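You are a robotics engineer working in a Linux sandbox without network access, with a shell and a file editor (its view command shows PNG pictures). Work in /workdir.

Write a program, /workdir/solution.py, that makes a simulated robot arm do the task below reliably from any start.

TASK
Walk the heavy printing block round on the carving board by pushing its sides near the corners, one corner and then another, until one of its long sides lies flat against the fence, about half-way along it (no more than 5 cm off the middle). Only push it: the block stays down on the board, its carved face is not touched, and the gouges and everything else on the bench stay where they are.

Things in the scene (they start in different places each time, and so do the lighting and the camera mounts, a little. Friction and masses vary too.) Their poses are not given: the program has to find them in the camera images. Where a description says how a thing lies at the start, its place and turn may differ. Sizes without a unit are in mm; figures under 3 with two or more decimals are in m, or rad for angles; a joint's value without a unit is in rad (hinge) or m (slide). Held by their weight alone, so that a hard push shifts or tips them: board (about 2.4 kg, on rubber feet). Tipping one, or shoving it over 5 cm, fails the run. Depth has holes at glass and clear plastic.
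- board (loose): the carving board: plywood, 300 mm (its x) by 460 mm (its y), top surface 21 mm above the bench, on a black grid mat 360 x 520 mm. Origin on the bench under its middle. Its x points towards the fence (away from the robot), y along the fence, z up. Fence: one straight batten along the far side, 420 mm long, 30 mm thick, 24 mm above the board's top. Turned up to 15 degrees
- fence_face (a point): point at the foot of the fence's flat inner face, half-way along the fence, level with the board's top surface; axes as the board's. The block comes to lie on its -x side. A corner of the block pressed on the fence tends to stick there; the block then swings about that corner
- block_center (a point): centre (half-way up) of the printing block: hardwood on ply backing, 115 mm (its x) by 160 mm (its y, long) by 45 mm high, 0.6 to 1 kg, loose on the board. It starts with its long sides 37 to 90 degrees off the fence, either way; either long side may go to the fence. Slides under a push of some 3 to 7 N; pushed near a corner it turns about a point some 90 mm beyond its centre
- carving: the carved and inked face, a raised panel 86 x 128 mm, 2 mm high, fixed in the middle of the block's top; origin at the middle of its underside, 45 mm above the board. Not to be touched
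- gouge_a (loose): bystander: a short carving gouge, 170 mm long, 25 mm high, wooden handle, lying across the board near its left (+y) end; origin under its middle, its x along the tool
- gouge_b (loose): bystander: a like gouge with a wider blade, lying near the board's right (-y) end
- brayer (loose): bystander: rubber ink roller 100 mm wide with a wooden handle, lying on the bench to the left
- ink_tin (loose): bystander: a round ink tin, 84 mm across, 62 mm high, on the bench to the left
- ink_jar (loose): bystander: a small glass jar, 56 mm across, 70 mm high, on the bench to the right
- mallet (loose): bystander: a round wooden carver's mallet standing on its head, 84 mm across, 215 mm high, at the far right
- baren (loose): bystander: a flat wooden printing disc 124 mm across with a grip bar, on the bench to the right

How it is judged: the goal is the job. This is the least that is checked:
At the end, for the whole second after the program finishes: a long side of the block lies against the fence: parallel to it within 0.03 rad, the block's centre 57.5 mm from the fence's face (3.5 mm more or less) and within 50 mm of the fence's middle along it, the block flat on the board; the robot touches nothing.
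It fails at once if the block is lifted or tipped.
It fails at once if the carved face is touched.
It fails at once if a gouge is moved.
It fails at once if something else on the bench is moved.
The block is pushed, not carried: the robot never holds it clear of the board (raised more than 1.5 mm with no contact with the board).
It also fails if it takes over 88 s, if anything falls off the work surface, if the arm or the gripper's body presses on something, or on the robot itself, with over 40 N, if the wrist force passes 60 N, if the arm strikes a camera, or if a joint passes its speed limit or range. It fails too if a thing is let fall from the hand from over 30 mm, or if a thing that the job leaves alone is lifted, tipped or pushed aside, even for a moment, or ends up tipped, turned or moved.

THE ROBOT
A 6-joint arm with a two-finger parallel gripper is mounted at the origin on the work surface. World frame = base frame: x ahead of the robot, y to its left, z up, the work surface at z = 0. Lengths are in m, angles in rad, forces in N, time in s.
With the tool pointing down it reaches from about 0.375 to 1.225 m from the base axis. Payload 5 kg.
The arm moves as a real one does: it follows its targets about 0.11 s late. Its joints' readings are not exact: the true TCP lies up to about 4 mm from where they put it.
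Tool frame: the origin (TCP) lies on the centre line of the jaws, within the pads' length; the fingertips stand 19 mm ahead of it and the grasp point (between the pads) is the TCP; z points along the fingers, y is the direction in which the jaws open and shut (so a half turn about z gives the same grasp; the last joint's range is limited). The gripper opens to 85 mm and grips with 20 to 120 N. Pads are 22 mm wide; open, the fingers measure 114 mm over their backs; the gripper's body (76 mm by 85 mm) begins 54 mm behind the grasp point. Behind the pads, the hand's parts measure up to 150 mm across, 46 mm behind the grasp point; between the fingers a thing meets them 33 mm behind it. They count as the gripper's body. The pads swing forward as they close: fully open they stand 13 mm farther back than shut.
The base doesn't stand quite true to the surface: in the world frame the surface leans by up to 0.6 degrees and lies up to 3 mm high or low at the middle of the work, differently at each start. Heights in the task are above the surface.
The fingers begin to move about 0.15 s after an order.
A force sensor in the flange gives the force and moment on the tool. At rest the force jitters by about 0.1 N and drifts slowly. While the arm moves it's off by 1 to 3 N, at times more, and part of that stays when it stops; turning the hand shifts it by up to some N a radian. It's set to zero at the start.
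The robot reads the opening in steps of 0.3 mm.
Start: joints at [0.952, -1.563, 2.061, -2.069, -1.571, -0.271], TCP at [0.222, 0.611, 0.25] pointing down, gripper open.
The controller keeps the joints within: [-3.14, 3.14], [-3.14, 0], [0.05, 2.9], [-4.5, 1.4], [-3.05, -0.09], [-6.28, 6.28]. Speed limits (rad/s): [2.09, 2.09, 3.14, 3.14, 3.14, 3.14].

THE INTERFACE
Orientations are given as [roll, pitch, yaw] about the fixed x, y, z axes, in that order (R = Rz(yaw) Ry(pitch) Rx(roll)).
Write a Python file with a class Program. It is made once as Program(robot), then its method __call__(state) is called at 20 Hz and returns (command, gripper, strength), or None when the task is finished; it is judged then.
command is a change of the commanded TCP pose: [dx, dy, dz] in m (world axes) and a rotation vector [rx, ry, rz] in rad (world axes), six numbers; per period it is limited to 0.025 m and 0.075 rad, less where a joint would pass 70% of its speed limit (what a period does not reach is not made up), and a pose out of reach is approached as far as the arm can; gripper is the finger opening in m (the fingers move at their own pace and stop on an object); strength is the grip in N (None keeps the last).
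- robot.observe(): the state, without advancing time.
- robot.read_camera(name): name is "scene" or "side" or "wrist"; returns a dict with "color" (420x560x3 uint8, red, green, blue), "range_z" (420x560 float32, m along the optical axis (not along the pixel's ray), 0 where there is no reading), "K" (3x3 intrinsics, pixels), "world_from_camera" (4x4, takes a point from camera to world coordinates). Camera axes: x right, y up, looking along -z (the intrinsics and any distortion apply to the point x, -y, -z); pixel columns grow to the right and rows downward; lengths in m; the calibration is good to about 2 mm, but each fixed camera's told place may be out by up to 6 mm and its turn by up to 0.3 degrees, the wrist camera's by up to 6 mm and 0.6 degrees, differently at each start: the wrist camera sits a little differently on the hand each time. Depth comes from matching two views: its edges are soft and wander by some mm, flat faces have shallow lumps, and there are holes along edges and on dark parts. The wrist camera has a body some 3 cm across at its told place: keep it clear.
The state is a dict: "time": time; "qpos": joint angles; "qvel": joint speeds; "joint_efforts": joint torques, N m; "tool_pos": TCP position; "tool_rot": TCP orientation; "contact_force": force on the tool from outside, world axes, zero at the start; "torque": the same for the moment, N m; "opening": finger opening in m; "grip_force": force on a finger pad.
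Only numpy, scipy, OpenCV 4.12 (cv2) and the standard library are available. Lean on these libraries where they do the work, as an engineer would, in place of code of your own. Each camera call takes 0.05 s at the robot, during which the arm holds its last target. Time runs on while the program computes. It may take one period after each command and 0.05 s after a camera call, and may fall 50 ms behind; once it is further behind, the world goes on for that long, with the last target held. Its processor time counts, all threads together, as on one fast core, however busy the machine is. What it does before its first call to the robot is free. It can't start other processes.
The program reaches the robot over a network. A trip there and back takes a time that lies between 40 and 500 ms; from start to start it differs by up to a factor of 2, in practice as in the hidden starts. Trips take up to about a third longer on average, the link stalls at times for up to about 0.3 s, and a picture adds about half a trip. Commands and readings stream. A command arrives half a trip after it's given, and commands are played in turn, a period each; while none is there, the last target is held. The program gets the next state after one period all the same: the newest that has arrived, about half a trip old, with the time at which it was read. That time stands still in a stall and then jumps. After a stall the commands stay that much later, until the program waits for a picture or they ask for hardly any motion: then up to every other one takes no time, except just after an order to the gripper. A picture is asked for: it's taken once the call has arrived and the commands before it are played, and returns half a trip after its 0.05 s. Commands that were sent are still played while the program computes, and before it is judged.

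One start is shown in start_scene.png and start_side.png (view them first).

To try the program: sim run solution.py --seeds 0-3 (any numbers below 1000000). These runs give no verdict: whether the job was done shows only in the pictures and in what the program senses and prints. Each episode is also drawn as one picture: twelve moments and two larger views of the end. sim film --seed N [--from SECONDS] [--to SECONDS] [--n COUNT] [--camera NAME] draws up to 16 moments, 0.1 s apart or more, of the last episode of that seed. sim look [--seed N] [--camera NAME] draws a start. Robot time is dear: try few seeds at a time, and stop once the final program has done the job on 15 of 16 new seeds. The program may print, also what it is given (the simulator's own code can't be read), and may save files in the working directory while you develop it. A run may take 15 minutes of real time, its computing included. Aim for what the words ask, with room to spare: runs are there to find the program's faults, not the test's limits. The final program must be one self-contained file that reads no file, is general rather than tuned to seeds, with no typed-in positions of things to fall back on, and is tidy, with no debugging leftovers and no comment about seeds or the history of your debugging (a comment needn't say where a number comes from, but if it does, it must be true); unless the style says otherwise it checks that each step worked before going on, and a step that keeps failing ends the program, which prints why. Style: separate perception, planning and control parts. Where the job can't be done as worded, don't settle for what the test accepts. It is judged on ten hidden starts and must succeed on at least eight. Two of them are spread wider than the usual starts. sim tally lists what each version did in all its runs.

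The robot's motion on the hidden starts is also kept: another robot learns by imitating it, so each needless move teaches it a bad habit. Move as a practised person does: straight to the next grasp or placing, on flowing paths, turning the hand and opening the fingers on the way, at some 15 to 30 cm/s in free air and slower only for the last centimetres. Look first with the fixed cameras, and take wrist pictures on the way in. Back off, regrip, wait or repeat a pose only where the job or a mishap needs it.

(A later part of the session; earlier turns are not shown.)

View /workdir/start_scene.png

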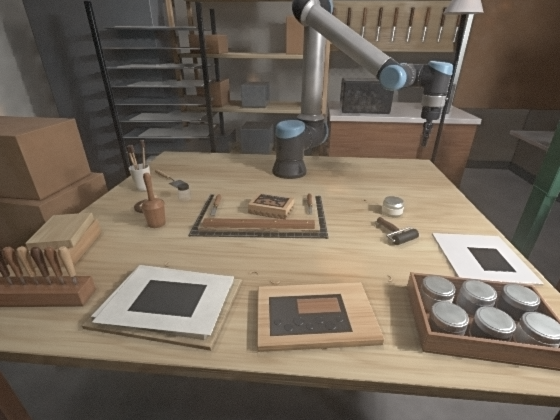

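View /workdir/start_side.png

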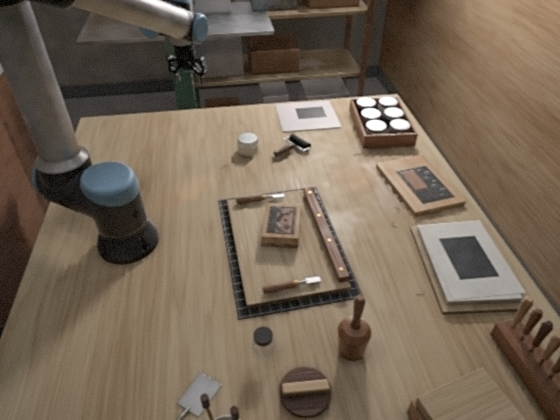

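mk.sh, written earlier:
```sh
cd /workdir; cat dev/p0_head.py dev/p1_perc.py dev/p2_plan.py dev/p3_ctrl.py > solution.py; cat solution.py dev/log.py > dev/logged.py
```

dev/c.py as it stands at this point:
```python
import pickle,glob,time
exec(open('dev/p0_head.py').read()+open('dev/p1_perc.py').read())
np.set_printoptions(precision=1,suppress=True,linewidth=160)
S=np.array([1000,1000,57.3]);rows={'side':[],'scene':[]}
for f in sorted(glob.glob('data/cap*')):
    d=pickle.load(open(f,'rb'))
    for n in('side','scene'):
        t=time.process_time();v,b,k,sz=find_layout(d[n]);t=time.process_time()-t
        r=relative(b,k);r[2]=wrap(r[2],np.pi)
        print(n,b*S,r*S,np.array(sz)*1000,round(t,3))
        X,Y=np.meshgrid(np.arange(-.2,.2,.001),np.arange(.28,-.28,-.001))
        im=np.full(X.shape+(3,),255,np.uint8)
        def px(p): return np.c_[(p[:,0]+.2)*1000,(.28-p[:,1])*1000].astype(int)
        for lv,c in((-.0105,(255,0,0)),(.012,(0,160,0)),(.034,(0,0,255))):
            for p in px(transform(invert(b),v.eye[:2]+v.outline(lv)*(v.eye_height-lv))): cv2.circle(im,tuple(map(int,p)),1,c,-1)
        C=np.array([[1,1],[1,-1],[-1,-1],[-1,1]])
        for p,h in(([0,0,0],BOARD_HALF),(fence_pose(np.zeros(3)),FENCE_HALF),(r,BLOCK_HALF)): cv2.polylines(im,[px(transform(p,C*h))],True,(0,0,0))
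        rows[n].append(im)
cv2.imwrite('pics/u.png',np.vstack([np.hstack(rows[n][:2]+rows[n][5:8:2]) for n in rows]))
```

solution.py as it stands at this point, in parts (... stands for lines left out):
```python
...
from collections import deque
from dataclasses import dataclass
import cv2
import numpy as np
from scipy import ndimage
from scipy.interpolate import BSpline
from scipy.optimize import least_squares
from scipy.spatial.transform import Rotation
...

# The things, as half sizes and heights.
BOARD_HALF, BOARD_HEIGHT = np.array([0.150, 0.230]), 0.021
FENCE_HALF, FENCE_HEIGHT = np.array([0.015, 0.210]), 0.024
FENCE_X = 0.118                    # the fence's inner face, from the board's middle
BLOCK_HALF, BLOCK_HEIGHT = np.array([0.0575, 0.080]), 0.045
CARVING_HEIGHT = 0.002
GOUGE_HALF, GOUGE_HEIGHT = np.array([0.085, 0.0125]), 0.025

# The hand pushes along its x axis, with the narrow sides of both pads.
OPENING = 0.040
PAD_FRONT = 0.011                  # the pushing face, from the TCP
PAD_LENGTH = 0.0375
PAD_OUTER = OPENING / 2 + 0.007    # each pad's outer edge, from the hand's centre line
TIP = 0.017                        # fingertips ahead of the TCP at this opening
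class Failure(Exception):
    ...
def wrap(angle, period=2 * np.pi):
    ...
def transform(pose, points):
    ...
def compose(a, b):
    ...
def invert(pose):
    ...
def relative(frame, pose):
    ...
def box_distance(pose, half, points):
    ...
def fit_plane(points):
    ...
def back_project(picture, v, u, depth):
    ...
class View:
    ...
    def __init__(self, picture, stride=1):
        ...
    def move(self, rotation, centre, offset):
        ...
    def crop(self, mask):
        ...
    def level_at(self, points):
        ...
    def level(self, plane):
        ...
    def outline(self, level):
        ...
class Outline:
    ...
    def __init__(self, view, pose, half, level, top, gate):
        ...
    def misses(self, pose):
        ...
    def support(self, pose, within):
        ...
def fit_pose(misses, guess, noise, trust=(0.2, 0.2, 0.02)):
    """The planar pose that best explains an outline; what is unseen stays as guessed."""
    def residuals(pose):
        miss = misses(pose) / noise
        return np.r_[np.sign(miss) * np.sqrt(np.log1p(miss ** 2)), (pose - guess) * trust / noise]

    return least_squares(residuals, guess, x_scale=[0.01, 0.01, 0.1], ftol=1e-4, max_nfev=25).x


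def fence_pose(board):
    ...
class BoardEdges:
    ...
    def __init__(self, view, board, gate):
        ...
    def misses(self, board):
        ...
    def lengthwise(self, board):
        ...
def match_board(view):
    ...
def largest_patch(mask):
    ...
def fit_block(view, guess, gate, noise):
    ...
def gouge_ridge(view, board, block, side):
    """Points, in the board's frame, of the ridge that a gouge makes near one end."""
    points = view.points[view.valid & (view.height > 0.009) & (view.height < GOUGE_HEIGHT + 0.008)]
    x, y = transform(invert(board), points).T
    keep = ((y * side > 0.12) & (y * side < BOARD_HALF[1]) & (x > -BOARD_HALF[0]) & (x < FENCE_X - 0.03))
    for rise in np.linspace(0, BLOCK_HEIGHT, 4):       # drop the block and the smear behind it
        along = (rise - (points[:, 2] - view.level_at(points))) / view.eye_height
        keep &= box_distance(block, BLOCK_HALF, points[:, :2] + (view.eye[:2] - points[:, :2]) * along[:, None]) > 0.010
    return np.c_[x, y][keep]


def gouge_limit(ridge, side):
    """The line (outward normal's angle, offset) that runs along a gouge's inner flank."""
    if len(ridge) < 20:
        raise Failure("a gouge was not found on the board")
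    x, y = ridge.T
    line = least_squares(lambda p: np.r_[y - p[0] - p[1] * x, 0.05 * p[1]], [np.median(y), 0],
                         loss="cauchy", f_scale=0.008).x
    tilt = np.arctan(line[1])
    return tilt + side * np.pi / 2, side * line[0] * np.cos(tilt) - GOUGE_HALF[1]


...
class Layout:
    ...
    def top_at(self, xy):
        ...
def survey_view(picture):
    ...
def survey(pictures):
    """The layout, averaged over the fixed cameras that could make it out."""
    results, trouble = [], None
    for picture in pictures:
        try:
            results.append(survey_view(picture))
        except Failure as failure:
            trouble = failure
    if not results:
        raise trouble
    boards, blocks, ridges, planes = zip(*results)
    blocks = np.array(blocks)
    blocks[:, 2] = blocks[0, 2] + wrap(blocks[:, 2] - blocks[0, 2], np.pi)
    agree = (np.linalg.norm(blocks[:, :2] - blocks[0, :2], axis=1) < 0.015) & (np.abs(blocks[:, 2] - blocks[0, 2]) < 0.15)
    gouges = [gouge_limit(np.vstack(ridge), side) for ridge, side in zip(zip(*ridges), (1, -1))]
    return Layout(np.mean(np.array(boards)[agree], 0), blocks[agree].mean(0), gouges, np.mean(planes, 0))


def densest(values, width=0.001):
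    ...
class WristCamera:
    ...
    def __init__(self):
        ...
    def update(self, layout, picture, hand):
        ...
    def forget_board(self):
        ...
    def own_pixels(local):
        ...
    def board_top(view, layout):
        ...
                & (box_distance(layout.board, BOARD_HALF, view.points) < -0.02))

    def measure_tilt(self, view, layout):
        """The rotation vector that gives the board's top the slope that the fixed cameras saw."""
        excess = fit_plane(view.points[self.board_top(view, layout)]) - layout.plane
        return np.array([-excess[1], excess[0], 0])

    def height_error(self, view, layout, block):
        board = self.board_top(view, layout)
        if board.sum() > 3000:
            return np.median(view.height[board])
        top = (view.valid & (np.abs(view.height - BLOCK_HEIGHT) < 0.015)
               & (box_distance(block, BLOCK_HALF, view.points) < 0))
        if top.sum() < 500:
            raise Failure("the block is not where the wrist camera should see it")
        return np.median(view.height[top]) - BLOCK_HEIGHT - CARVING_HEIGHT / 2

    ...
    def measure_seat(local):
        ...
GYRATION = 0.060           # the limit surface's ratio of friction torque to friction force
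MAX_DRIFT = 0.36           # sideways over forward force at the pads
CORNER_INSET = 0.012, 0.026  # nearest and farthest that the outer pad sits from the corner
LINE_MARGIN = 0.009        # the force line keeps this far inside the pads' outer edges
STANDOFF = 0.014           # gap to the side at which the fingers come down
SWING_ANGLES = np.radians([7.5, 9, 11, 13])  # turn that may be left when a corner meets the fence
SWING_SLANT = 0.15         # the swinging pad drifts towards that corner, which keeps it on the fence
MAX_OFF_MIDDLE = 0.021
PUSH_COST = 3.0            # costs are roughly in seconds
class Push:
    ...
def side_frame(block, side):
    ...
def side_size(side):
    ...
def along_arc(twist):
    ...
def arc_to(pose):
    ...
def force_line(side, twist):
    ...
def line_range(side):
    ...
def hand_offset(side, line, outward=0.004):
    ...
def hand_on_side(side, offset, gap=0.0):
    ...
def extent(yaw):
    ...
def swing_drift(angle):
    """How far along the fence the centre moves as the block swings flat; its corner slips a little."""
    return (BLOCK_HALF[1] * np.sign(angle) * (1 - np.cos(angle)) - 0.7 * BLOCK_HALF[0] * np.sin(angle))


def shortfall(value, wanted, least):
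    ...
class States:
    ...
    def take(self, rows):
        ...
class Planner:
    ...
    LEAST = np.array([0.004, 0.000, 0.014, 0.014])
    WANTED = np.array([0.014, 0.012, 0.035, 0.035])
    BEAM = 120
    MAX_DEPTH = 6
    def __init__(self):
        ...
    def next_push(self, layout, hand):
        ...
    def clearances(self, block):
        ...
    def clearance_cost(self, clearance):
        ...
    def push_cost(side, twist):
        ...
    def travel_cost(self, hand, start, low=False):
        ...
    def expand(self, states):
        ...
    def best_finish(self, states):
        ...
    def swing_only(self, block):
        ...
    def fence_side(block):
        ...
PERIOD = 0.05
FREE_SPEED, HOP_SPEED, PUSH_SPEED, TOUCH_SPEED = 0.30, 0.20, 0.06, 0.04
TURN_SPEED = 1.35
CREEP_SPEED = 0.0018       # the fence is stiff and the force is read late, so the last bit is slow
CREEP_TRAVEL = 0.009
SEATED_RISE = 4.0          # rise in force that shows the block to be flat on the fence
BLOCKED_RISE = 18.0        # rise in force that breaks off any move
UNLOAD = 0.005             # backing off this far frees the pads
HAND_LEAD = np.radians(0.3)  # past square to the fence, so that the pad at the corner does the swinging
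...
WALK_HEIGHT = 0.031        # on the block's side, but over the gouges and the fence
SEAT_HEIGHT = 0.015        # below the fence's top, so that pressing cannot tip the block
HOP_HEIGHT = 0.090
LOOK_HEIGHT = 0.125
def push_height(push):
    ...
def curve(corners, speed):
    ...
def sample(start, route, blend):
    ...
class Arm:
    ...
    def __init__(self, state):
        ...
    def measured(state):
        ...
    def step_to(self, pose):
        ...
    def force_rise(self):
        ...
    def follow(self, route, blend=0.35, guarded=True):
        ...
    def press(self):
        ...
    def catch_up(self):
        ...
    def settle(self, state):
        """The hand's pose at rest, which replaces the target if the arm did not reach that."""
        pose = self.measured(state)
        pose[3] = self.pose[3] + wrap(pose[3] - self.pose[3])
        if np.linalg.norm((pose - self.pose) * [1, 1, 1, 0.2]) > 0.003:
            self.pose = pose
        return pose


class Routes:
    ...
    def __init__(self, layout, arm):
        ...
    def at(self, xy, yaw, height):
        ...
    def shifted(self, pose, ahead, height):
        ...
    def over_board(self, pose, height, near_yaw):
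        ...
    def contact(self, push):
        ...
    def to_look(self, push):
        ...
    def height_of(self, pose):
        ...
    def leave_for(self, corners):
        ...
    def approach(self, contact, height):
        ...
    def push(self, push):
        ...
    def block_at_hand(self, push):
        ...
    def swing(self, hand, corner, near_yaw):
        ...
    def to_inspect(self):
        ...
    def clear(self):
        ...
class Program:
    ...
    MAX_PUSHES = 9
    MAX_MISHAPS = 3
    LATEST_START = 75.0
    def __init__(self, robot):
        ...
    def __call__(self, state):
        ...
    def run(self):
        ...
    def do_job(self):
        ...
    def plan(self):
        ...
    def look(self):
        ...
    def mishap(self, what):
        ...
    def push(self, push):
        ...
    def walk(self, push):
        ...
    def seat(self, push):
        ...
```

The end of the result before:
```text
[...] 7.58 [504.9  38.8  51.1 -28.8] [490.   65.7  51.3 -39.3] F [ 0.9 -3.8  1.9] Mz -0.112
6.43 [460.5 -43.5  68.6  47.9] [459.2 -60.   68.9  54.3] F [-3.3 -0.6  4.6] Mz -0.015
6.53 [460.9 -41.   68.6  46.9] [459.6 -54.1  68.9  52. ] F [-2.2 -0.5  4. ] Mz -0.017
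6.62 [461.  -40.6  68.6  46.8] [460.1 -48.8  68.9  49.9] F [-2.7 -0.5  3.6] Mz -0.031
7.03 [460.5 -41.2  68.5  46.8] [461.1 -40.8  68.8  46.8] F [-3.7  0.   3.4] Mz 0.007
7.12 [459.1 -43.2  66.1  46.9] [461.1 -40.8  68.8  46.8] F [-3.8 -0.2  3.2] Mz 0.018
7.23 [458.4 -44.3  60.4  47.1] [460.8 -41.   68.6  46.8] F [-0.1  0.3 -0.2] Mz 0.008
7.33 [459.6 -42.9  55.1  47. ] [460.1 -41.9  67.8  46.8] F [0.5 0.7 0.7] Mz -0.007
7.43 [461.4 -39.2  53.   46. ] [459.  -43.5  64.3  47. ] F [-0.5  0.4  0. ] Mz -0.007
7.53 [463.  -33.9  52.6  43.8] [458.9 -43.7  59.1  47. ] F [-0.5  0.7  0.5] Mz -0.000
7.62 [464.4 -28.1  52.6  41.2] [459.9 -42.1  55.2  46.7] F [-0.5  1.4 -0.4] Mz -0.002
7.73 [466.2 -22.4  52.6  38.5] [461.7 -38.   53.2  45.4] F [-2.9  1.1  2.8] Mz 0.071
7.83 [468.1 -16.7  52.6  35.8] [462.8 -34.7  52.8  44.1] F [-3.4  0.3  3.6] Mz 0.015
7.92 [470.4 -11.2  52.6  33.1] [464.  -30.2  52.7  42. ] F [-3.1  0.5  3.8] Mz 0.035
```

```bash
cd /workdir; python3 - <<'E'
s=open('dev/p0_head.py').read()
s=s.replace("GOUGE_HALF, GOUGE_HEIGHT = np.array([0.085, 0.0125]), 0.025","GOUGE_RADIUS, GOUGE_HEIGHT = 0.0125, 0.025")
open('dev/p0_head.py','w').write(s)
s=open('dev/p1_perc.py').read()
s=s.replace("GOUGE_HALF[1]","GOUGE_RADIUS").replace("0.034","BLOCK_LEVEL")
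s=s.replace("perception\n\ndef box_distance","perception\n\nBLOCK_LEVEL = 0.034        # nothing on the board but the block stands this high\n\n\ndef box_distance")
s=s.replace('''        keep &= box_distance(block, BLOCK_HALF, points[:, :2] + (view.eye[:2] - points[:, :2]) * along[:, None]) > 0.010
''','''        on_ray = points[:, :2] + (view.eye[:2] - points[:, :2]) * along[:, None]
        keep &= box_distance(block, BLOCK_HALF, on_ray) > 0.010
''')
s=s.replace('''    agree = (np.linalg.norm(blocks[:, :2] - blocks[0, :2], axis=1) < 0.015) & (np.abs(blocks[:, 2] - blocks[0, 2]) < 0.15)
''','''    agree = np.all(np.abs(blocks - blocks[0]) < [0.012, 0.012, 0.15], 1)
''').replace('"""The layout, averaged over the fixed cameras that could make it out."""','"""The layout, averaged over the fixed cameras that made it out; the first one settles disputes."""')
s=s.replace('"""The planar pose that best explains an outline; what is unseen stays as guessed."""','"""The planar pose that best explains an outline; `trust` holds what is unseen near the guess."""')
s=s.replace('''    def height_error(self, view, layout, block):
''','''    def height_error(self, view, layout, block):
        """How much higher than in the layout the board's top is seen, directly or by the block's top."""
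''')
open('dev/p1_perc.py','w').write(s)
s=open('dev/p3_ctrl.py').read()
s=s.replace("The hand's pose at rest, which replaces the target if the arm did not reach that.","The hand's measured pose, which replaces the target if the arm did not reach that.").replace("0.2]) > 0.003:","0.2]) > 0.005:")
open('dev/p3_ctrl.py','w').write(s)
s=open('dev/p2_plan.py').read()
s=s.replace("return (BLOCK_HALF[1] * np.sign(angle) * (1 - np.cos(angle)) - 0.7 * BLOCK_HALF[0] * np.sin(angle))","return BLOCK_HALF[1] * np.sign(angle) * (1 - np.cos(angle)) - 0.7 * BLOCK_HALF[0] * np.sin(angle)")
open('dev/p2_plan.py','w').write(s)
E
sh dev/mk.sh; awk 'length>120{print FILENAME": "FNR}' solution.py; sed -n 345,745p solution.py
```

```bash
cd /workdir; sim run solution.py --seeds 100-107
```

```text
        block = fit_block(view, expected, 0.025, 0.001)
        if first:                                  # take out the fixed cameras' offset
            layout.board[:2] += block[:2] - expected[:2]
            layout.plane = view.plane

        view.valid &= ~ndimage.binary_dilation(view.height > BLOCK_LEVEL, iterations=3)
        self.edges.append(BoardEdges(view, layout.board, 0.009))
        layout.board = fit_pose(lambda pose: np.concatenate([edges.misses(pose) for edges in self.edges]),
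                                layout.board, 0.001, trust=(0.7, 0.7, 0.4))
        layout.block = relative(layout.board, block)
        layout.fence_seen = sum(edges.lengthwise(layout.board) for edges in self.edges) >= 50

    def forget_board(self):
        self.edges = []

    @staticmethod
    def own_pixels(local):
        x, y, z = np.moveaxis(local, -1, 0)
        pads = (z < TIP + 0.002) & (np.abs(x) < PAD_FRONT - 0.001) & (np.abs(np.abs(y) - PAD_OUTER) < 0.010)
        return ndimage.binary_dilation(pads | (z < TIP - PAD_LENGTH), iterations=5)

    @staticmethod
    def board_top(view, layout):
        view.level(layout.plane)
        return (view.valid & (np.abs(view.height) < 0.014)
                & (box_distance(layout.board, BOARD_HALF, view.points) < -0.02))

    def measure_tilt(self, view, layout):
        """The rotation vector that gives the board's top the slope that the fixed cameras saw."""
        excess = fit_plane(view.points[self.board_top(view, layout)]) - layout.plane
        return np.array([-excess[1], excess[0], 0])

    def height_error(self, view, layout, block):
        """How much higher than in the layout the board's top is seen, directly or by the block's top."""
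        board = self.board_top(view, layout)
        if board.sum() > 3000:
            return np.median(view.height[board])
        top = (view.valid & (np.abs(view.height - BLOCK_HEIGHT) < 0.015)
               & (box_distance(block, BLOCK_HALF, view.points) < 0))
        if top.sum() < 500:
            raise Failure("the block is not where the wrist camera should see it")
        return np.median(view.height[top]) - BLOCK_HEIGHT - CARVING_HEIGHT / 2

    @staticmethod
    def measure_seat(local):
        """The shift that puts the pads' front, one inner face and the ledge at its root where they are."""
        x, y, z = local[np.abs(local[:, :2]).max(1) < PAD_OUTER + 0.010].T
        pads = (z > TIP - 0.028) & (z < TIP - 0.010)
        front = densest(x[pads & (x > 0)])
        behind = x < front - 0.002
        inner = densest(y[pads & behind & (y < 0)])
        root = densest(z[behind & (y < inner - 0.0005) & (y > inner - 0.005) & (np.abs(z - TIP + PAD_LENGTH) < 0.011)])
        correction = np.array([PAD_FRONT - front, -OPENING / 2 - inner, TIP - PAD_LENGTH - root])
        if np.abs(correction).max() > 0.012:
            raise Failure("the fingers are not where the wrist camera should see them")
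        return correction


# -------------------------------------------------------------------- planning
#
# All poses are on the board.  A push on side k works in that side's frame: the block's
# frame turned by k quarter turns, x being the pushing direction.  The block slides
# along an arc, given as a twist (advance, drift, turn).  With an ellipsoidal limit
# surface that twist asks for a force whose line crosses the side at `force_line`; as
# long as this lies between the two pads and the force is inside their friction cone,
# the block stays square to the hand and follows it.

GYRATION = 0.060           # the limit surface's ratio of friction torque to friction force
MAX_DRIFT = 0.36           # sideways over forward force at the pads
CORNER_INSET = 0.012, 0.026  # nearest and farthest that the outer pad sits from the corner
LINE_MARGIN = 0.009        # the force line keeps this far inside the pads' outer edges
STANDOFF = 0.014           # gap to the side at which the fingers come down
SWING_ANGLES = np.radians([7.5, 9, 11, 13])  # turn that may be left when a corner meets the fence
SWING_SLANT = 0.15         # the swinging pad drifts towards that corner, which keeps it on the fence
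MAX_OFF_MIDDLE = 0.021
PUSH_COST = 3.0            # costs are roughly in seconds


@dataclass
class Push:
    side: int
    twist: np.ndarray
    offset: float          # the hand's place along the side
    last: bool = False     # ends with a corner on the fence, about which the block then swings


def side_frame(block, side):
    return block + np.multiply.outer(side, [0, 0, np.pi / 2])


def side_size(side):
    """Distance from the centre to a side, and half of that side's length."""
    return BLOCK_HALF[side % 2], BLOCK_HALF[1 - side % 2]


def along_arc(twist):
    """The pose reached by a constant twist."""
    advance, drift, turn = np.moveaxis(twist, -1, 0)
    chord = np.sinc(turn / (2 * np.pi))
    c, s = chord * np.cos(turn / 2), chord * np.sin(turn / 2)
    return np.stack([c * advance - s * drift, s * advance + c * drift, turn], -1)


def arc_to(pose):
    """The constant twist that reaches a pose."""
    x, y, turn = np.moveaxis(pose, -1, 0)
    chord = np.sinc(turn / (2 * np.pi))
    c, s = np.cos(turn / 2) / chord, np.sin(turn / 2) / chord
    return np.stack([c * x + s * y, c * y - s * x, turn], -1)


def force_line(side, twist):
    return -(GYRATION ** 2 * twist[..., 2] + side_size(side)[0] * twist[..., 1]) / twist[..., 0]


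def line_range(side):
    """How far from a side's middle the force line of a push near its corner can lie."""
    half = side_size(side)[1]
    return (np.maximum(half - CORNER_INSET[1] - 2 * PAD_OUTER + LINE_MARGIN, 0),
            half - CORNER_INSET[0] - LINE_MARGIN)


def hand_offset(side, line, outward=0.004):
    """Where to put the hand: near the corner, with the force line between its pads."""
    reach = side_size(side)[1] - PAD_OUTER
    return np.copysign(np.clip(np.abs(line) + outward, reach - CORNER_INSET[1], reach - CORNER_INSET[0]), line)


def hand_on_side(side, offset, gap=0.0):
    """The hand's pose in a side's frame."""
    x, y = np.broadcast_arrays(-(side_size(side)[0] + PAD_FRONT + gap), offset)
    return np.stack([x, y, np.zeros_like(x)], -1)


def extent(yaw):
    """How far the block reaches from its centre along x when it is turned by `yaw`."""
    return BLOCK_HALF[0] * np.abs(np.cos(yaw)) + BLOCK_HALF[1] * np.abs(np.sin(yaw))


def swing_drift(angle):
    """How far along the fence the centre moves as the block swings flat; its corner slips a little."""
    return BLOCK_HALF[1] * np.sign(angle) * (1 - np.cos(angle)) - 0.7 * BLOCK_HALF[0] * np.sin(angle)


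def shortfall(value, wanted, least):
    """A cost that rises from 0 at `wanted` to 1 at `least`."""
    return np.maximum((wanted - value) / (wanted - least), 0) ** 2


@dataclass
class States:
    """Where a number of pushes can bring the block; one row per outcome."""
    block: np.ndarray
    hand: np.ndarray
    cost: np.ndarray
    first: np.ndarray      # the opening push, as an index into the planner's table

    def take(self, rows):
        return States(self.block[rows], self.hand[rows], self.cost[rows], self.first[rows])


class Planner:
    """Searches, one push deeper at a time, for the cheapest way to the fence."""

    # Clearances of the block from the fence, the board's near edge and the two gouges.
    LEAST = np.array([0.004, 0.000, 0.014, 0.014])
    WANTED = np.array([0.014, 0.012, 0.035, 0.035])
    BEAM = 120
    MAX_DEPTH = 6

    def __init__(self):
        sides, twists = [], []
        for side in range(4):
            low, high = line_range(side)
            for line in np.outer([1, -1], np.linspace(low + 0.006, high - 0.003, 3)).ravel():
                for drift in np.linspace(-0.28, 0.28, 5):
                    turn = -(line + side_size(side)[0] * drift) / GYRATION ** 2
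                    sides.append(side)
                    twists.append([1, drift, turn])
        lengths = np.arange(0.012, 0.121, 0.012)
        self.shape = (len(sides), len(lengths))
        self.side = np.repeat(sides, len(lengths))
        self.twist = (np.array(twists)[:, None] * lengths[:, None]).reshape(-1, 3)
        self.offset = hand_offset(self.side, force_line(self.side, self.twist))
        turned = side_frame(np.zeros(3), self.side)
        moved = compose(turned, along_arc(self.twist))
        self.motion = moved - turned
        self.hand_start = compose(turned, hand_on_side(self.side, self.offset, STANDOFF))
        self.hand_end = compose(moved, hand_on_side(self.side, self.offset))
        self.cost = self.push_cost(self.side, self.twist)

        grid = np.meshgrid(np.r_[SWING_ANGLES, -SWING_ANGLES], np.linspace(-1, 1, 11) * MAX_OFF_MIDDLE)
        angle, along = (axis.ravel() for axis in grid)
        self.goal = np.c_[FENCE_X - extent(angle), along - swing_drift(angle), angle]
        self.goal_cost = 2.0 * (along / MAX_OFF_MIDDLE) ** 2 + 4 * np.abs(np.abs(angle) - SWING_ANGLES[1])
        self.limits = self.board = self.least = None

    def next_push(self, layout, hand):
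        """The first push of the best plan."""
        self.board = layout.board
        self.limits = np.array([(0, FENCE_X), (np.pi, BOARD_HALF[0]), *layout.gouges])
        self.least = np.minimum(self.LEAST, self.clearances(layout.block) - 0.001)
        push = self.swing_only(layout.block)
        if push:
            return push
        states = States(layout.block[None], relative(layout.board, hand)[None], np.zeros(1), np.array([-1]))
        best_cost, best = np.inf, None
        for _ in range(self.MAX_DEPTH):
            cost, row, push = self.best_finish(states)
            if cost < best_cost:
                i = states.first[row]
                best_cost, best = cost, push if i < 0 else Push(self.side[i], self.twist[i], self.offset[i])
            states = states.take(states.cost + 2.6 * PUSH_COST < best_cost)
            if not len(states.cost):
                break
            states = self.expand(states)
        if best is None:
            raise Failure("no run of pushes reaches the fence clear of the gouges")
        return best

    def clearances(self, block):
        normal, offset = self.limits.T
        return (offset - block[..., :1] * np.cos(normal) - block[..., 1:2] * np.sin(normal)
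                - extent(block[..., 2:] - normal))

    def clearance_cost(self, clearance):
        cost = shortfall(clearance, self.WANTED, self.least) @ [1.0, 1.0, 2.0, 2.0]
        return np.where(np.all(clearance >= self.least, -1), cost, np.inf)

    @staticmethod
    def push_cost(side, twist):
        low, high = line_range(side)
        line = np.abs(force_line(side, twist))
        return (PUSH_COST + twist[..., 0] / 0.06 + 1.2 * (twist[..., 1] / twist[..., 0] / MAX_DRIFT) ** 2
                + shortfall(high - line, 0.008, 0) + shortfall(line - low, 0.008, 0))

    def travel_cost(self, hand, start, low=False):
        """For turning the hand, and for setting it down close to the robot's base or over a gouge."""
        radius = np.linalg.norm(transform(self.board, start), axis=-1)
        normal, offset = self.limits[2:].T
        room = (offset - start[:, :1] * np.cos(normal) - start[:, 1:2] * np.sin(normal)
                - (PAD_OUTER + 0.008) * np.abs(np.sin(start[:, 2:] - normal))).min(1) - PAD_FRONT
        cost = (np.abs(wrap(start[:, 2] - hand[:, 2])) / 2 + 4 * shortfall(radius, 0.385, 0.345)
                + np.minimum(shortfall(room, 0.010, 0), 1.5))
        return np.where((radius > 0.345) & (room > (0.012 if low else -np.inf)), cost, np.inf)

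    def expand(self, states):
        """Everything that one more push leads to, keeping the cheapest of like outcomes."""
        x, y, yaw = states.block.T
        promise = states.cost + 25 * np.abs(y) + 4 * np.abs(wrap(yaw, np.pi))
        states = states.take(np.argsort(promise)[:self.BEAM])
        block = compose(states.block[:, None], self.motion)
        risk = self.clearance_cost(self.clearances(block)).reshape(-1, *self.shape)
        cost = states.cost[:, None] + self.cost + np.maximum.accumulate(risk, -1).reshape(len(block), -1)
        row, i = np.nonzero(np.isfinite(cost))
        cost = cost[row, i] + self.travel_cost(states.hand[row], compose(states.block[row], self.hand_start[i]))
        order = np.argsort(cost)[:np.isfinite(cost).sum()]
        row, i, cost = row[order], i[order], cost[order]
        block = block[row, i]
        cell = np.round(np.c_[block[:, :2] / 0.006, wrap(block[:, 2], np.pi) / 0.06]).astype(int)
        keep = np.unique(cell @ [1, 1000, 1000000], return_index=True)[1]
        row, i = row[keep], i[keep]
        return States(block[keep], compose(states.block[row], self.hand_end[i]), cost[keep],
                      np.where(states.first[row] < 0, i, states.first[row]))

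    def best_finish(self, states):
        """The cheapest last push from any of the states: total cost, the state's row, the push."""
        start = states.block.copy()
        start[:, 2] = wrap(start[:, 2], np.pi)
        x, y, yaw = start.T
        run = FENCE_X - BLOCK_HALF[0] - x           # a rough test spares most of the exact ones
        rows = np.nonzero((np.abs(y + run * np.tan(yaw / 2)) < 0.5 * run + MAX_OFF_MIDDLE + 0.005)
                          & (run > 0.055 * np.abs(yaw)))[0]
        rows = rows[np.argsort(states.cost[rows])[:8 * self.BEAM]]
        twist = arc_to(relative(start[rows, None], self.goal))
        row, goal = np.nonzero((twist[..., 0] > 0.005) & (np.abs(twist[..., 1]) < MAX_DRIFT * twist[..., 0]))
        twist, row = twist[row, goal], rows[row]
        line = force_line(0, twist)
        low, high = line_range(0)
        trailing = line * np.sign(self.goal[goal, 2])
        fits = (trailing > low) & (trailing < high)
        if not fits.any():
            return np.inf, 0, None
        twist, row, goal, offset = twist[fits], row[fits], goal[fits], hand_offset(0, line[fits], 0.010)

        way = compose(start[row, None], along_arc(twist[:, None] * np.linspace(0.25, 1, 4)[:, None]))
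        clearance = self.clearances(way).min(1)
        clearance[:, 0] = np.where(clearance[:, 0] > -0.001, 1, -1)
        hand = compose(start[row], hand_on_side(0, offset, STANDOFF))
        cost = (states.cost[row] + self.push_cost(0, twist) + self.goal_cost[goal]
                + self.clearance_cost(clearance) + self.travel_cost(states.hand[row], hand, low=True))
        i = np.argmin(cost)
        return cost[i], row[i], Push(self.fence_side(states.block[row[i]]), twist[i], offset[i], last=True)

    def swing_only(self, block):
        """The last push for a block that already has a corner all but on the fence, if it has."""
        angle, gap = wrap(block[2], np.pi), self.clearances(block)[0]
        along = block[1] + swing_drift(angle)
        if gap > 0.007 or abs(angle) > SWING_ANGLES[-1] + 0.07 or abs(along) > MAX_OFF_MIDDLE + 0.010:
            return None
        twist = max(gap, 0) * np.array([np.cos(angle), -np.sin(angle), 0])
        square = gap > 0.001 and abs(angle) < 0.035       # then neither corner trails the other
        offset = 0.0 if square else hand_offset(0, np.copysign(0.04, angle))
        return Push(self.fence_side(block), twist, offset, last=True)

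    @staticmethod
    def fence_side(block):
        """The long side that faces away from the fence."""
        return 0 if np.cos(block[2]) > 0 else 2


# --------------------------------------------------------------------- control
#
# A hand pose is (x, y, z, yaw) of the TCP, pointing down.  A route is a list of hand
# poses, each with the speed at which it is approached.

PERIOD = 0.05
FREE_SPEED, HOP_SPEED, PUSH_SPEED, TOUCH_SPEED = 0.30, 0.20, 0.06, 0.04
TURN_SPEED = 1.35
CREEP_SPEED = 0.0018       # the fence is stiff and the force is read late, so the last bit is slow
CREEP_TRAVEL = 0.009
SEATED_RISE = 4.0          # rise in force that shows the block to be flat on the fence
BLOCKED_RISE = 18.0        # rise in force that breaks off any move
UNLOAD = 0.005             # backing off this far frees the pads
HAND_LEAD = np.radians(0.3)  # past square to the fence, so that the pad at the corner does the swinging

# Fingertip heights above the board.
WALK_HEIGHT = 0.031        # on the block's side, but over the gouges and the fence
SEAT_HEIGHT = 0.015        # below the fence's top, so that pressing cannot tip the block
HOP_HEIGHT = 0.090
LOOK_HEIGHT = 0.125


def push_height(push):
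    return SEAT_HEIGHT if push.last else WALK_HEIGHT


def curve(corners, speed):
    """A route that rounds the corners of a polygon."""
    n = len(corners)
    knots = np.r_[0, 0, np.linspace(0, 1, n - 1), 1, 1]
    return [(pose, speed) for pose in BSpline(knots, np.array(corners), 2)(np.linspace(0, 1, 12 * n))[1:]]


def sample(start, route, blend):
    """One pose per period along a route, with changes of speed spread over `blend` seconds."""
    poses = np.array([start] + [pose for pose, _ in route])
    steps = np.diff(poses, axis=0)
    spans = np.maximum(np.linalg.norm(steps[:, :3], axis=1) / [speed for _, speed in route],
                       np.abs(steps[:, 3]) / TURN_SPEED)
    times = np.r_[0, np.cumsum(spans)]
    window = np.hanning(round(blend / PERIOD) + 2)[1:-1]
    ticks = np.arange(2 - len(window), np.ceil(times[-1] / PERIOD) + len(window)) * PERIOD
    return np.stack([np.convolve(np.interp(ticks, times, axis), window / window.sum(), "valid")
                     for axis in poses.T], -1)


class Arm:
    """Streams routes to the robot and watches the force on the tool."""

    def __init__(self, state):
        self.state = state
        self.pose = self.measured(state)
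        self.readings = deque([np.array(state["contact_force"])] * 16, maxlen=16)

    @staticmethod
    def measured(state):
        return np.r_[state["tool_pos"], state["tool_rot"][2]]

    def step_to(self, pose):
        step, self.pose = pose - self.pose, pose
        self.state = yield np.r_[step[:3], 0, 0, step[3]], OPENING, None
        self.readings.append(np.array(self.state["contact_force"]))

    def force_rise(self):
        """The change in force over the last half second; the sensor's zero wanders as the hand turns."""
        return self.readings[-1] - np.median(list(self.readings)[:-5], 0)

    def follow(self, route, blend=0.35, guarded=True):
        """Yields the route's commands; returns False if too much force cut it short."""
        for pose in sample(self.pose, route, blend):
            if guarded and np.linalg.norm(self.force_rise()) > BLOCKED_RISE:
                return False
            yield from self.step_to(pose)
        return True

    def press(self):
        """Creeps ahead until the force rises; returns whether it did."""
        ahead = np.array([np.cos(self.pose[3]), np.sin(self.pose[3]), 0, 0])
        steps, seen = CREEP_TRAVEL / (CREEP_SPEED * PERIOD), None
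        while steps > 0:
            rise = self.force_rise()
            if np.linalg.norm(rise) > SEATED_RISE and rise @ ahead[:3] < -SEATED_RISE / 2:
                return True
            fresh, seen = self.state["time"] != seen, self.state["time"]
            steps -= 1 if fresh else 0.1
            yield from self.step_to(self.pose + fresh * CREEP_SPEED * PERIOD * ahead)
        return False

    def catch_up(self):
        """Holds the target for as long as the arm lags behind it."""
```

```text
seed 100: ran (12.73 s, 0.47 s of it while the program computed)
  peaks (forces smoothed over 0.04 s; joint_speed as a share of its limit): {'wrist_N': 17.77, 'joint_speed': 0.33}
  printed:
    Done: the block lies -1.0 mm from the fence, 0.001 rad off it, 12 mm off its middle
seed 101: ran (12.74 s, 0.54 s of it while the program computed)
  peaks (forces smoothed over 0.04 s; joint_speed as a share of its limit): {'wrist_N': 26.85, 'joint_speed': 0.37}
  printed:
    Done: the block lies -0.6 mm from the fence, 0.002 rad off it, -17 mm off its middle
seed 102: ran (15.32 s, 0.6 s of it while the program computed)
  peaks (forces smoothed over 0.04 s; joint_speed as a share of its limit): {'wrist_N': 18.33, 'joint_speed': 0.48}
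  printed:
    Done: the block lies -1.0 mm from the fence, -0.005 rad off it, 7 mm off its middle
seed 103: ran (15.35 s, 0.49 s of it while the program computed)
  peaks (forces smoothed over 0.04 s; joint_speed as a share of its limit): {'wrist_N': 18.58, 'joint_speed': 0.5}
  printed:
    Done: the block lies -0.9 mm from the fence, 0.001 rad off it, -4 mm off its middle
seed 104: ran (17.12 s, 2.22 s of it while the program computed)
  peaks (forces smoothed over 0.04 s; joint_speed as a share of its limit): {'wrist_N': 14.15, 'joint_speed': 0.49}
  printed:
    Done: the block lies -0.5 mm from the fence, 0.002 rad off it, -6 mm off its middle
seed 105: ran (12.82 s, 0.61 s of it while the program computed)
  peaks (forces smoothed over 0.04 s; joint_speed as a share of its limit): {'wrist_N': 18.61, 'joint_speed': 0.38}
  printed:
    Done: the block lies -0.5 mm from the fence, 0.001 rad off it, -2 mm off its middle
seed 106: ran (18.07 s, 2.06 s of it while the program computed)
  peaks (forces smoothed over 0.04 s; joint_speed as a share of its limit): {'wrist_N': 14.44, 'joint_speed': 0.47}
  printed:
    Done: the block lies -0.5 mm from the fence, 0.002 rad off it, 5 mm off its middle
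seed 107: ran (15.46 s, 0.62 s of it while the program computed)
  peaks (forces smoothed over 0.04 s; joint_speed as a share of its limit): {'wrist_N': 16.54, 'joint_speed': 0.36}
  printed:
    Done: the block lies -0.6 mm from the fence, -0.000 rad off it, -12 mm off its middle
seed 100 drawn, picture: /workdir/pics/film_39_100.png
seed 101 drawn, picture: /workdir/pics/film_39_101.png
seed 102 drawn, picture: /workdir/pics/film_39_102.png
seed 103 drawn, picture: /workdir/pics/film_39_103.png
seed 104 drawn, picture: /workdir/pics/film_39_104.png
seed 105 drawn, picture: /workdir/pics/film_39_105.png
seed 106 drawn, picture: /workdir/pics/film_39_106.png
seed 107 drawn, picture: /workdir/pics/film_39_107.png
8 run
```

```bash
cd /workdir; sim run solution.py --seeds 108-115 | grep -v drawn; sim tally | tail -4; python3 - <<'E'
import cv2,glob,numpy as np
ims=[]
for s in range(100,116):
    im=cv2.imread(sorted(glob.glob('pics/film_*_%d.png'%s))[-1]);a=cv2.resize(im[675:,:600],(400,300),interpolation=cv2.INTER_AREA)
    cv2.putText(a,str(s),(5,290),0,.7,(0,255,255),2);ims.append(a)
cv2.imwrite('pics/ends.png',np.vstack([np.hstack(ims[i:i+4]) for i in range(0,16,4)]))
E
```

View /workdir/pics/ends.png

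```text
seed 108: ran (12.33 s, 0.52 s of it while the program computed)
  peaks (forces smoothed over 0.04 s; joint_speed as a share of its limit): {'wrist_N': 17.82, 'joint_speed': 0.36}
  printed:
    Done: the block lies -0.6 mm from the fence, -0.001 rad off it, -11 mm off its middle
seed 109: ran (12.52 s, 0.32 s of it while the program computed)
  peaks (forces smoothed over 0.04 s; joint_speed as a share of its limit): {'wrist_N': 16.79, 'joint_speed': 0.34}
  printed:
    Done: the block lies -0.2 mm from the fence, 0.001 rad off it, 10 mm off its middle
seed 110: ran (12.22 s, 0.47 s of it while the program computed)
  peaks (forces smoothed over 0.04 s; joint_speed as a share of its limit): {'wrist_N': 14.09, 'joint_speed': 0.39}
  printed:
    Done: the block lies 0.3 mm from the fence, 0.003 rad off it, -1 mm off its middle
seed 111: ran (11.68 s, 0.51 s of it while the program computed)
  peaks (forces smoothed over 0.04 s; joint_speed as a share of its limit): {'wrist_N': 18.18, 'joint_speed': 0.42}
  printed:
    Done: the block lies -0.8 mm from the fence, -0.001 rad off it, -8 mm off its middle
seed 112: ran (14.11 s, 0.5 s of it while the program computed)
  peaks (forces smoothed over 0.04 s; joint_speed as a share of its limit): {'wrist_N': 18.07, 'joint_speed': 0.5}
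  printed:
    Done: the block lies -0.9 mm from the fence, 0.002 rad off it, -11 mm off its middle
seed 113: ran (14.52 s, 0.83 s of it while the program computed)
  peaks (forces smoothed over 0.04 s; joint_speed as a share of its limit): {'wrist_N': 16.39, 'joint_speed': 0.36}
  printed:
    Done: the block lies -1.1 mm from the fence, -0.001 rad off it, -9 mm off its middle
seed 114: ran (17.61 s, 1.64 s of it while the program computed)
  peaks (forces smoothed over 0.04 s; joint_speed as a share of its limit): {'wrist_N': 18.05, 'joint_speed': 0.49}
  printed:
    Done: the block lies -0.5 mm from the fence, 0.001 rad off it, -3 mm off its middle
seed 115: ran (11.75 s, 0.34 s of it while the program computed)
  peaks (forces smoothed over 0.04 s; joint_speed as a share of its limit): {'wrist_N': 15.11, 'joint_speed': 0.34}
  printed:
    Done: the block lies -1.0 mm from the fence, -0.000 rad off it, 12 mm off its middle
8 run
version 9, dev/f2.py: 1 runs, on seeds 9; peak wrist force 14 N, highest fall 0 mm, largest shift of a thing to be left alone 0 mm
version 10, dev/logged.py: 6 runs, on seeds 10-15; peak wrist force 19 N, highest fall 0 mm, largest shift of a thing to be left alone 0 mm
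version 11, dev/logged.py: 2 runs, on seeds 14-15; peak wrist force 16 N, highest fall 0 mm, largest shift of a thing to be left alone 0 mm
version 12, solution.py as it stands: 16 runs, on seeds 100-115; peak wrist force 27 N, highest fall 0 mm, largest shift of a thing to be left alone 0 mm
```

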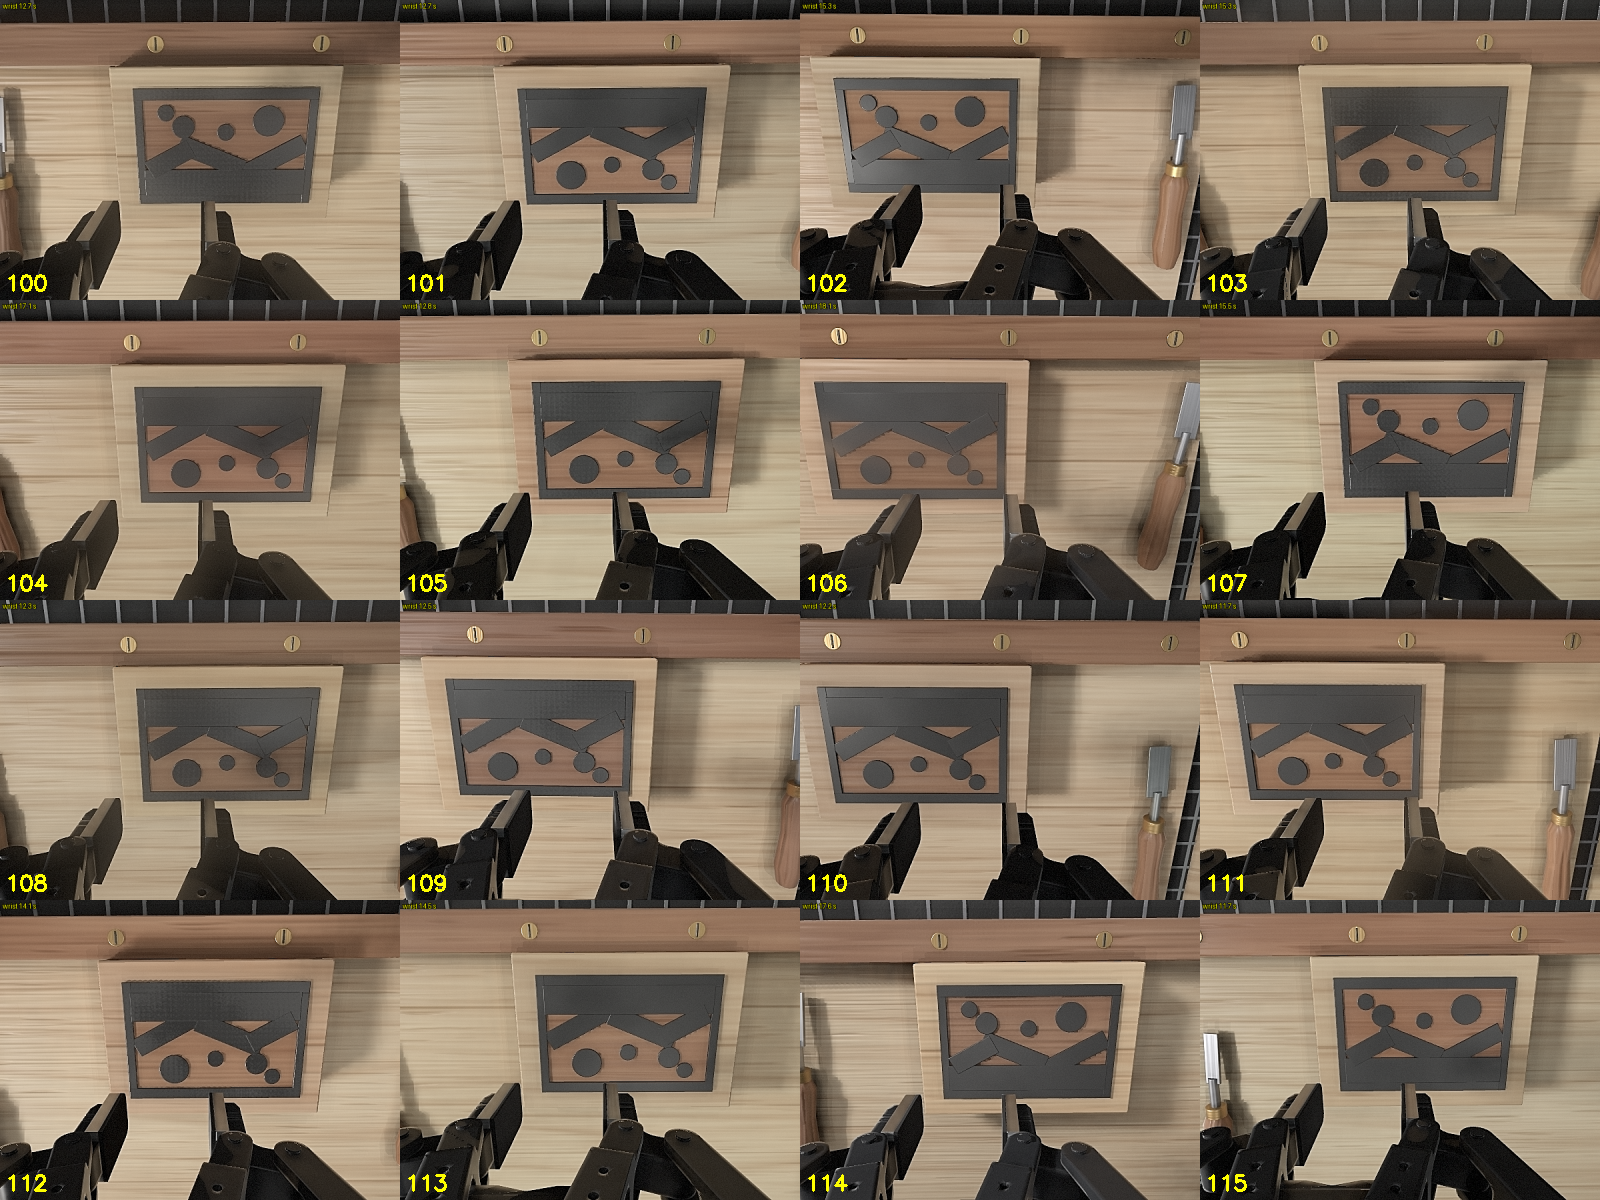

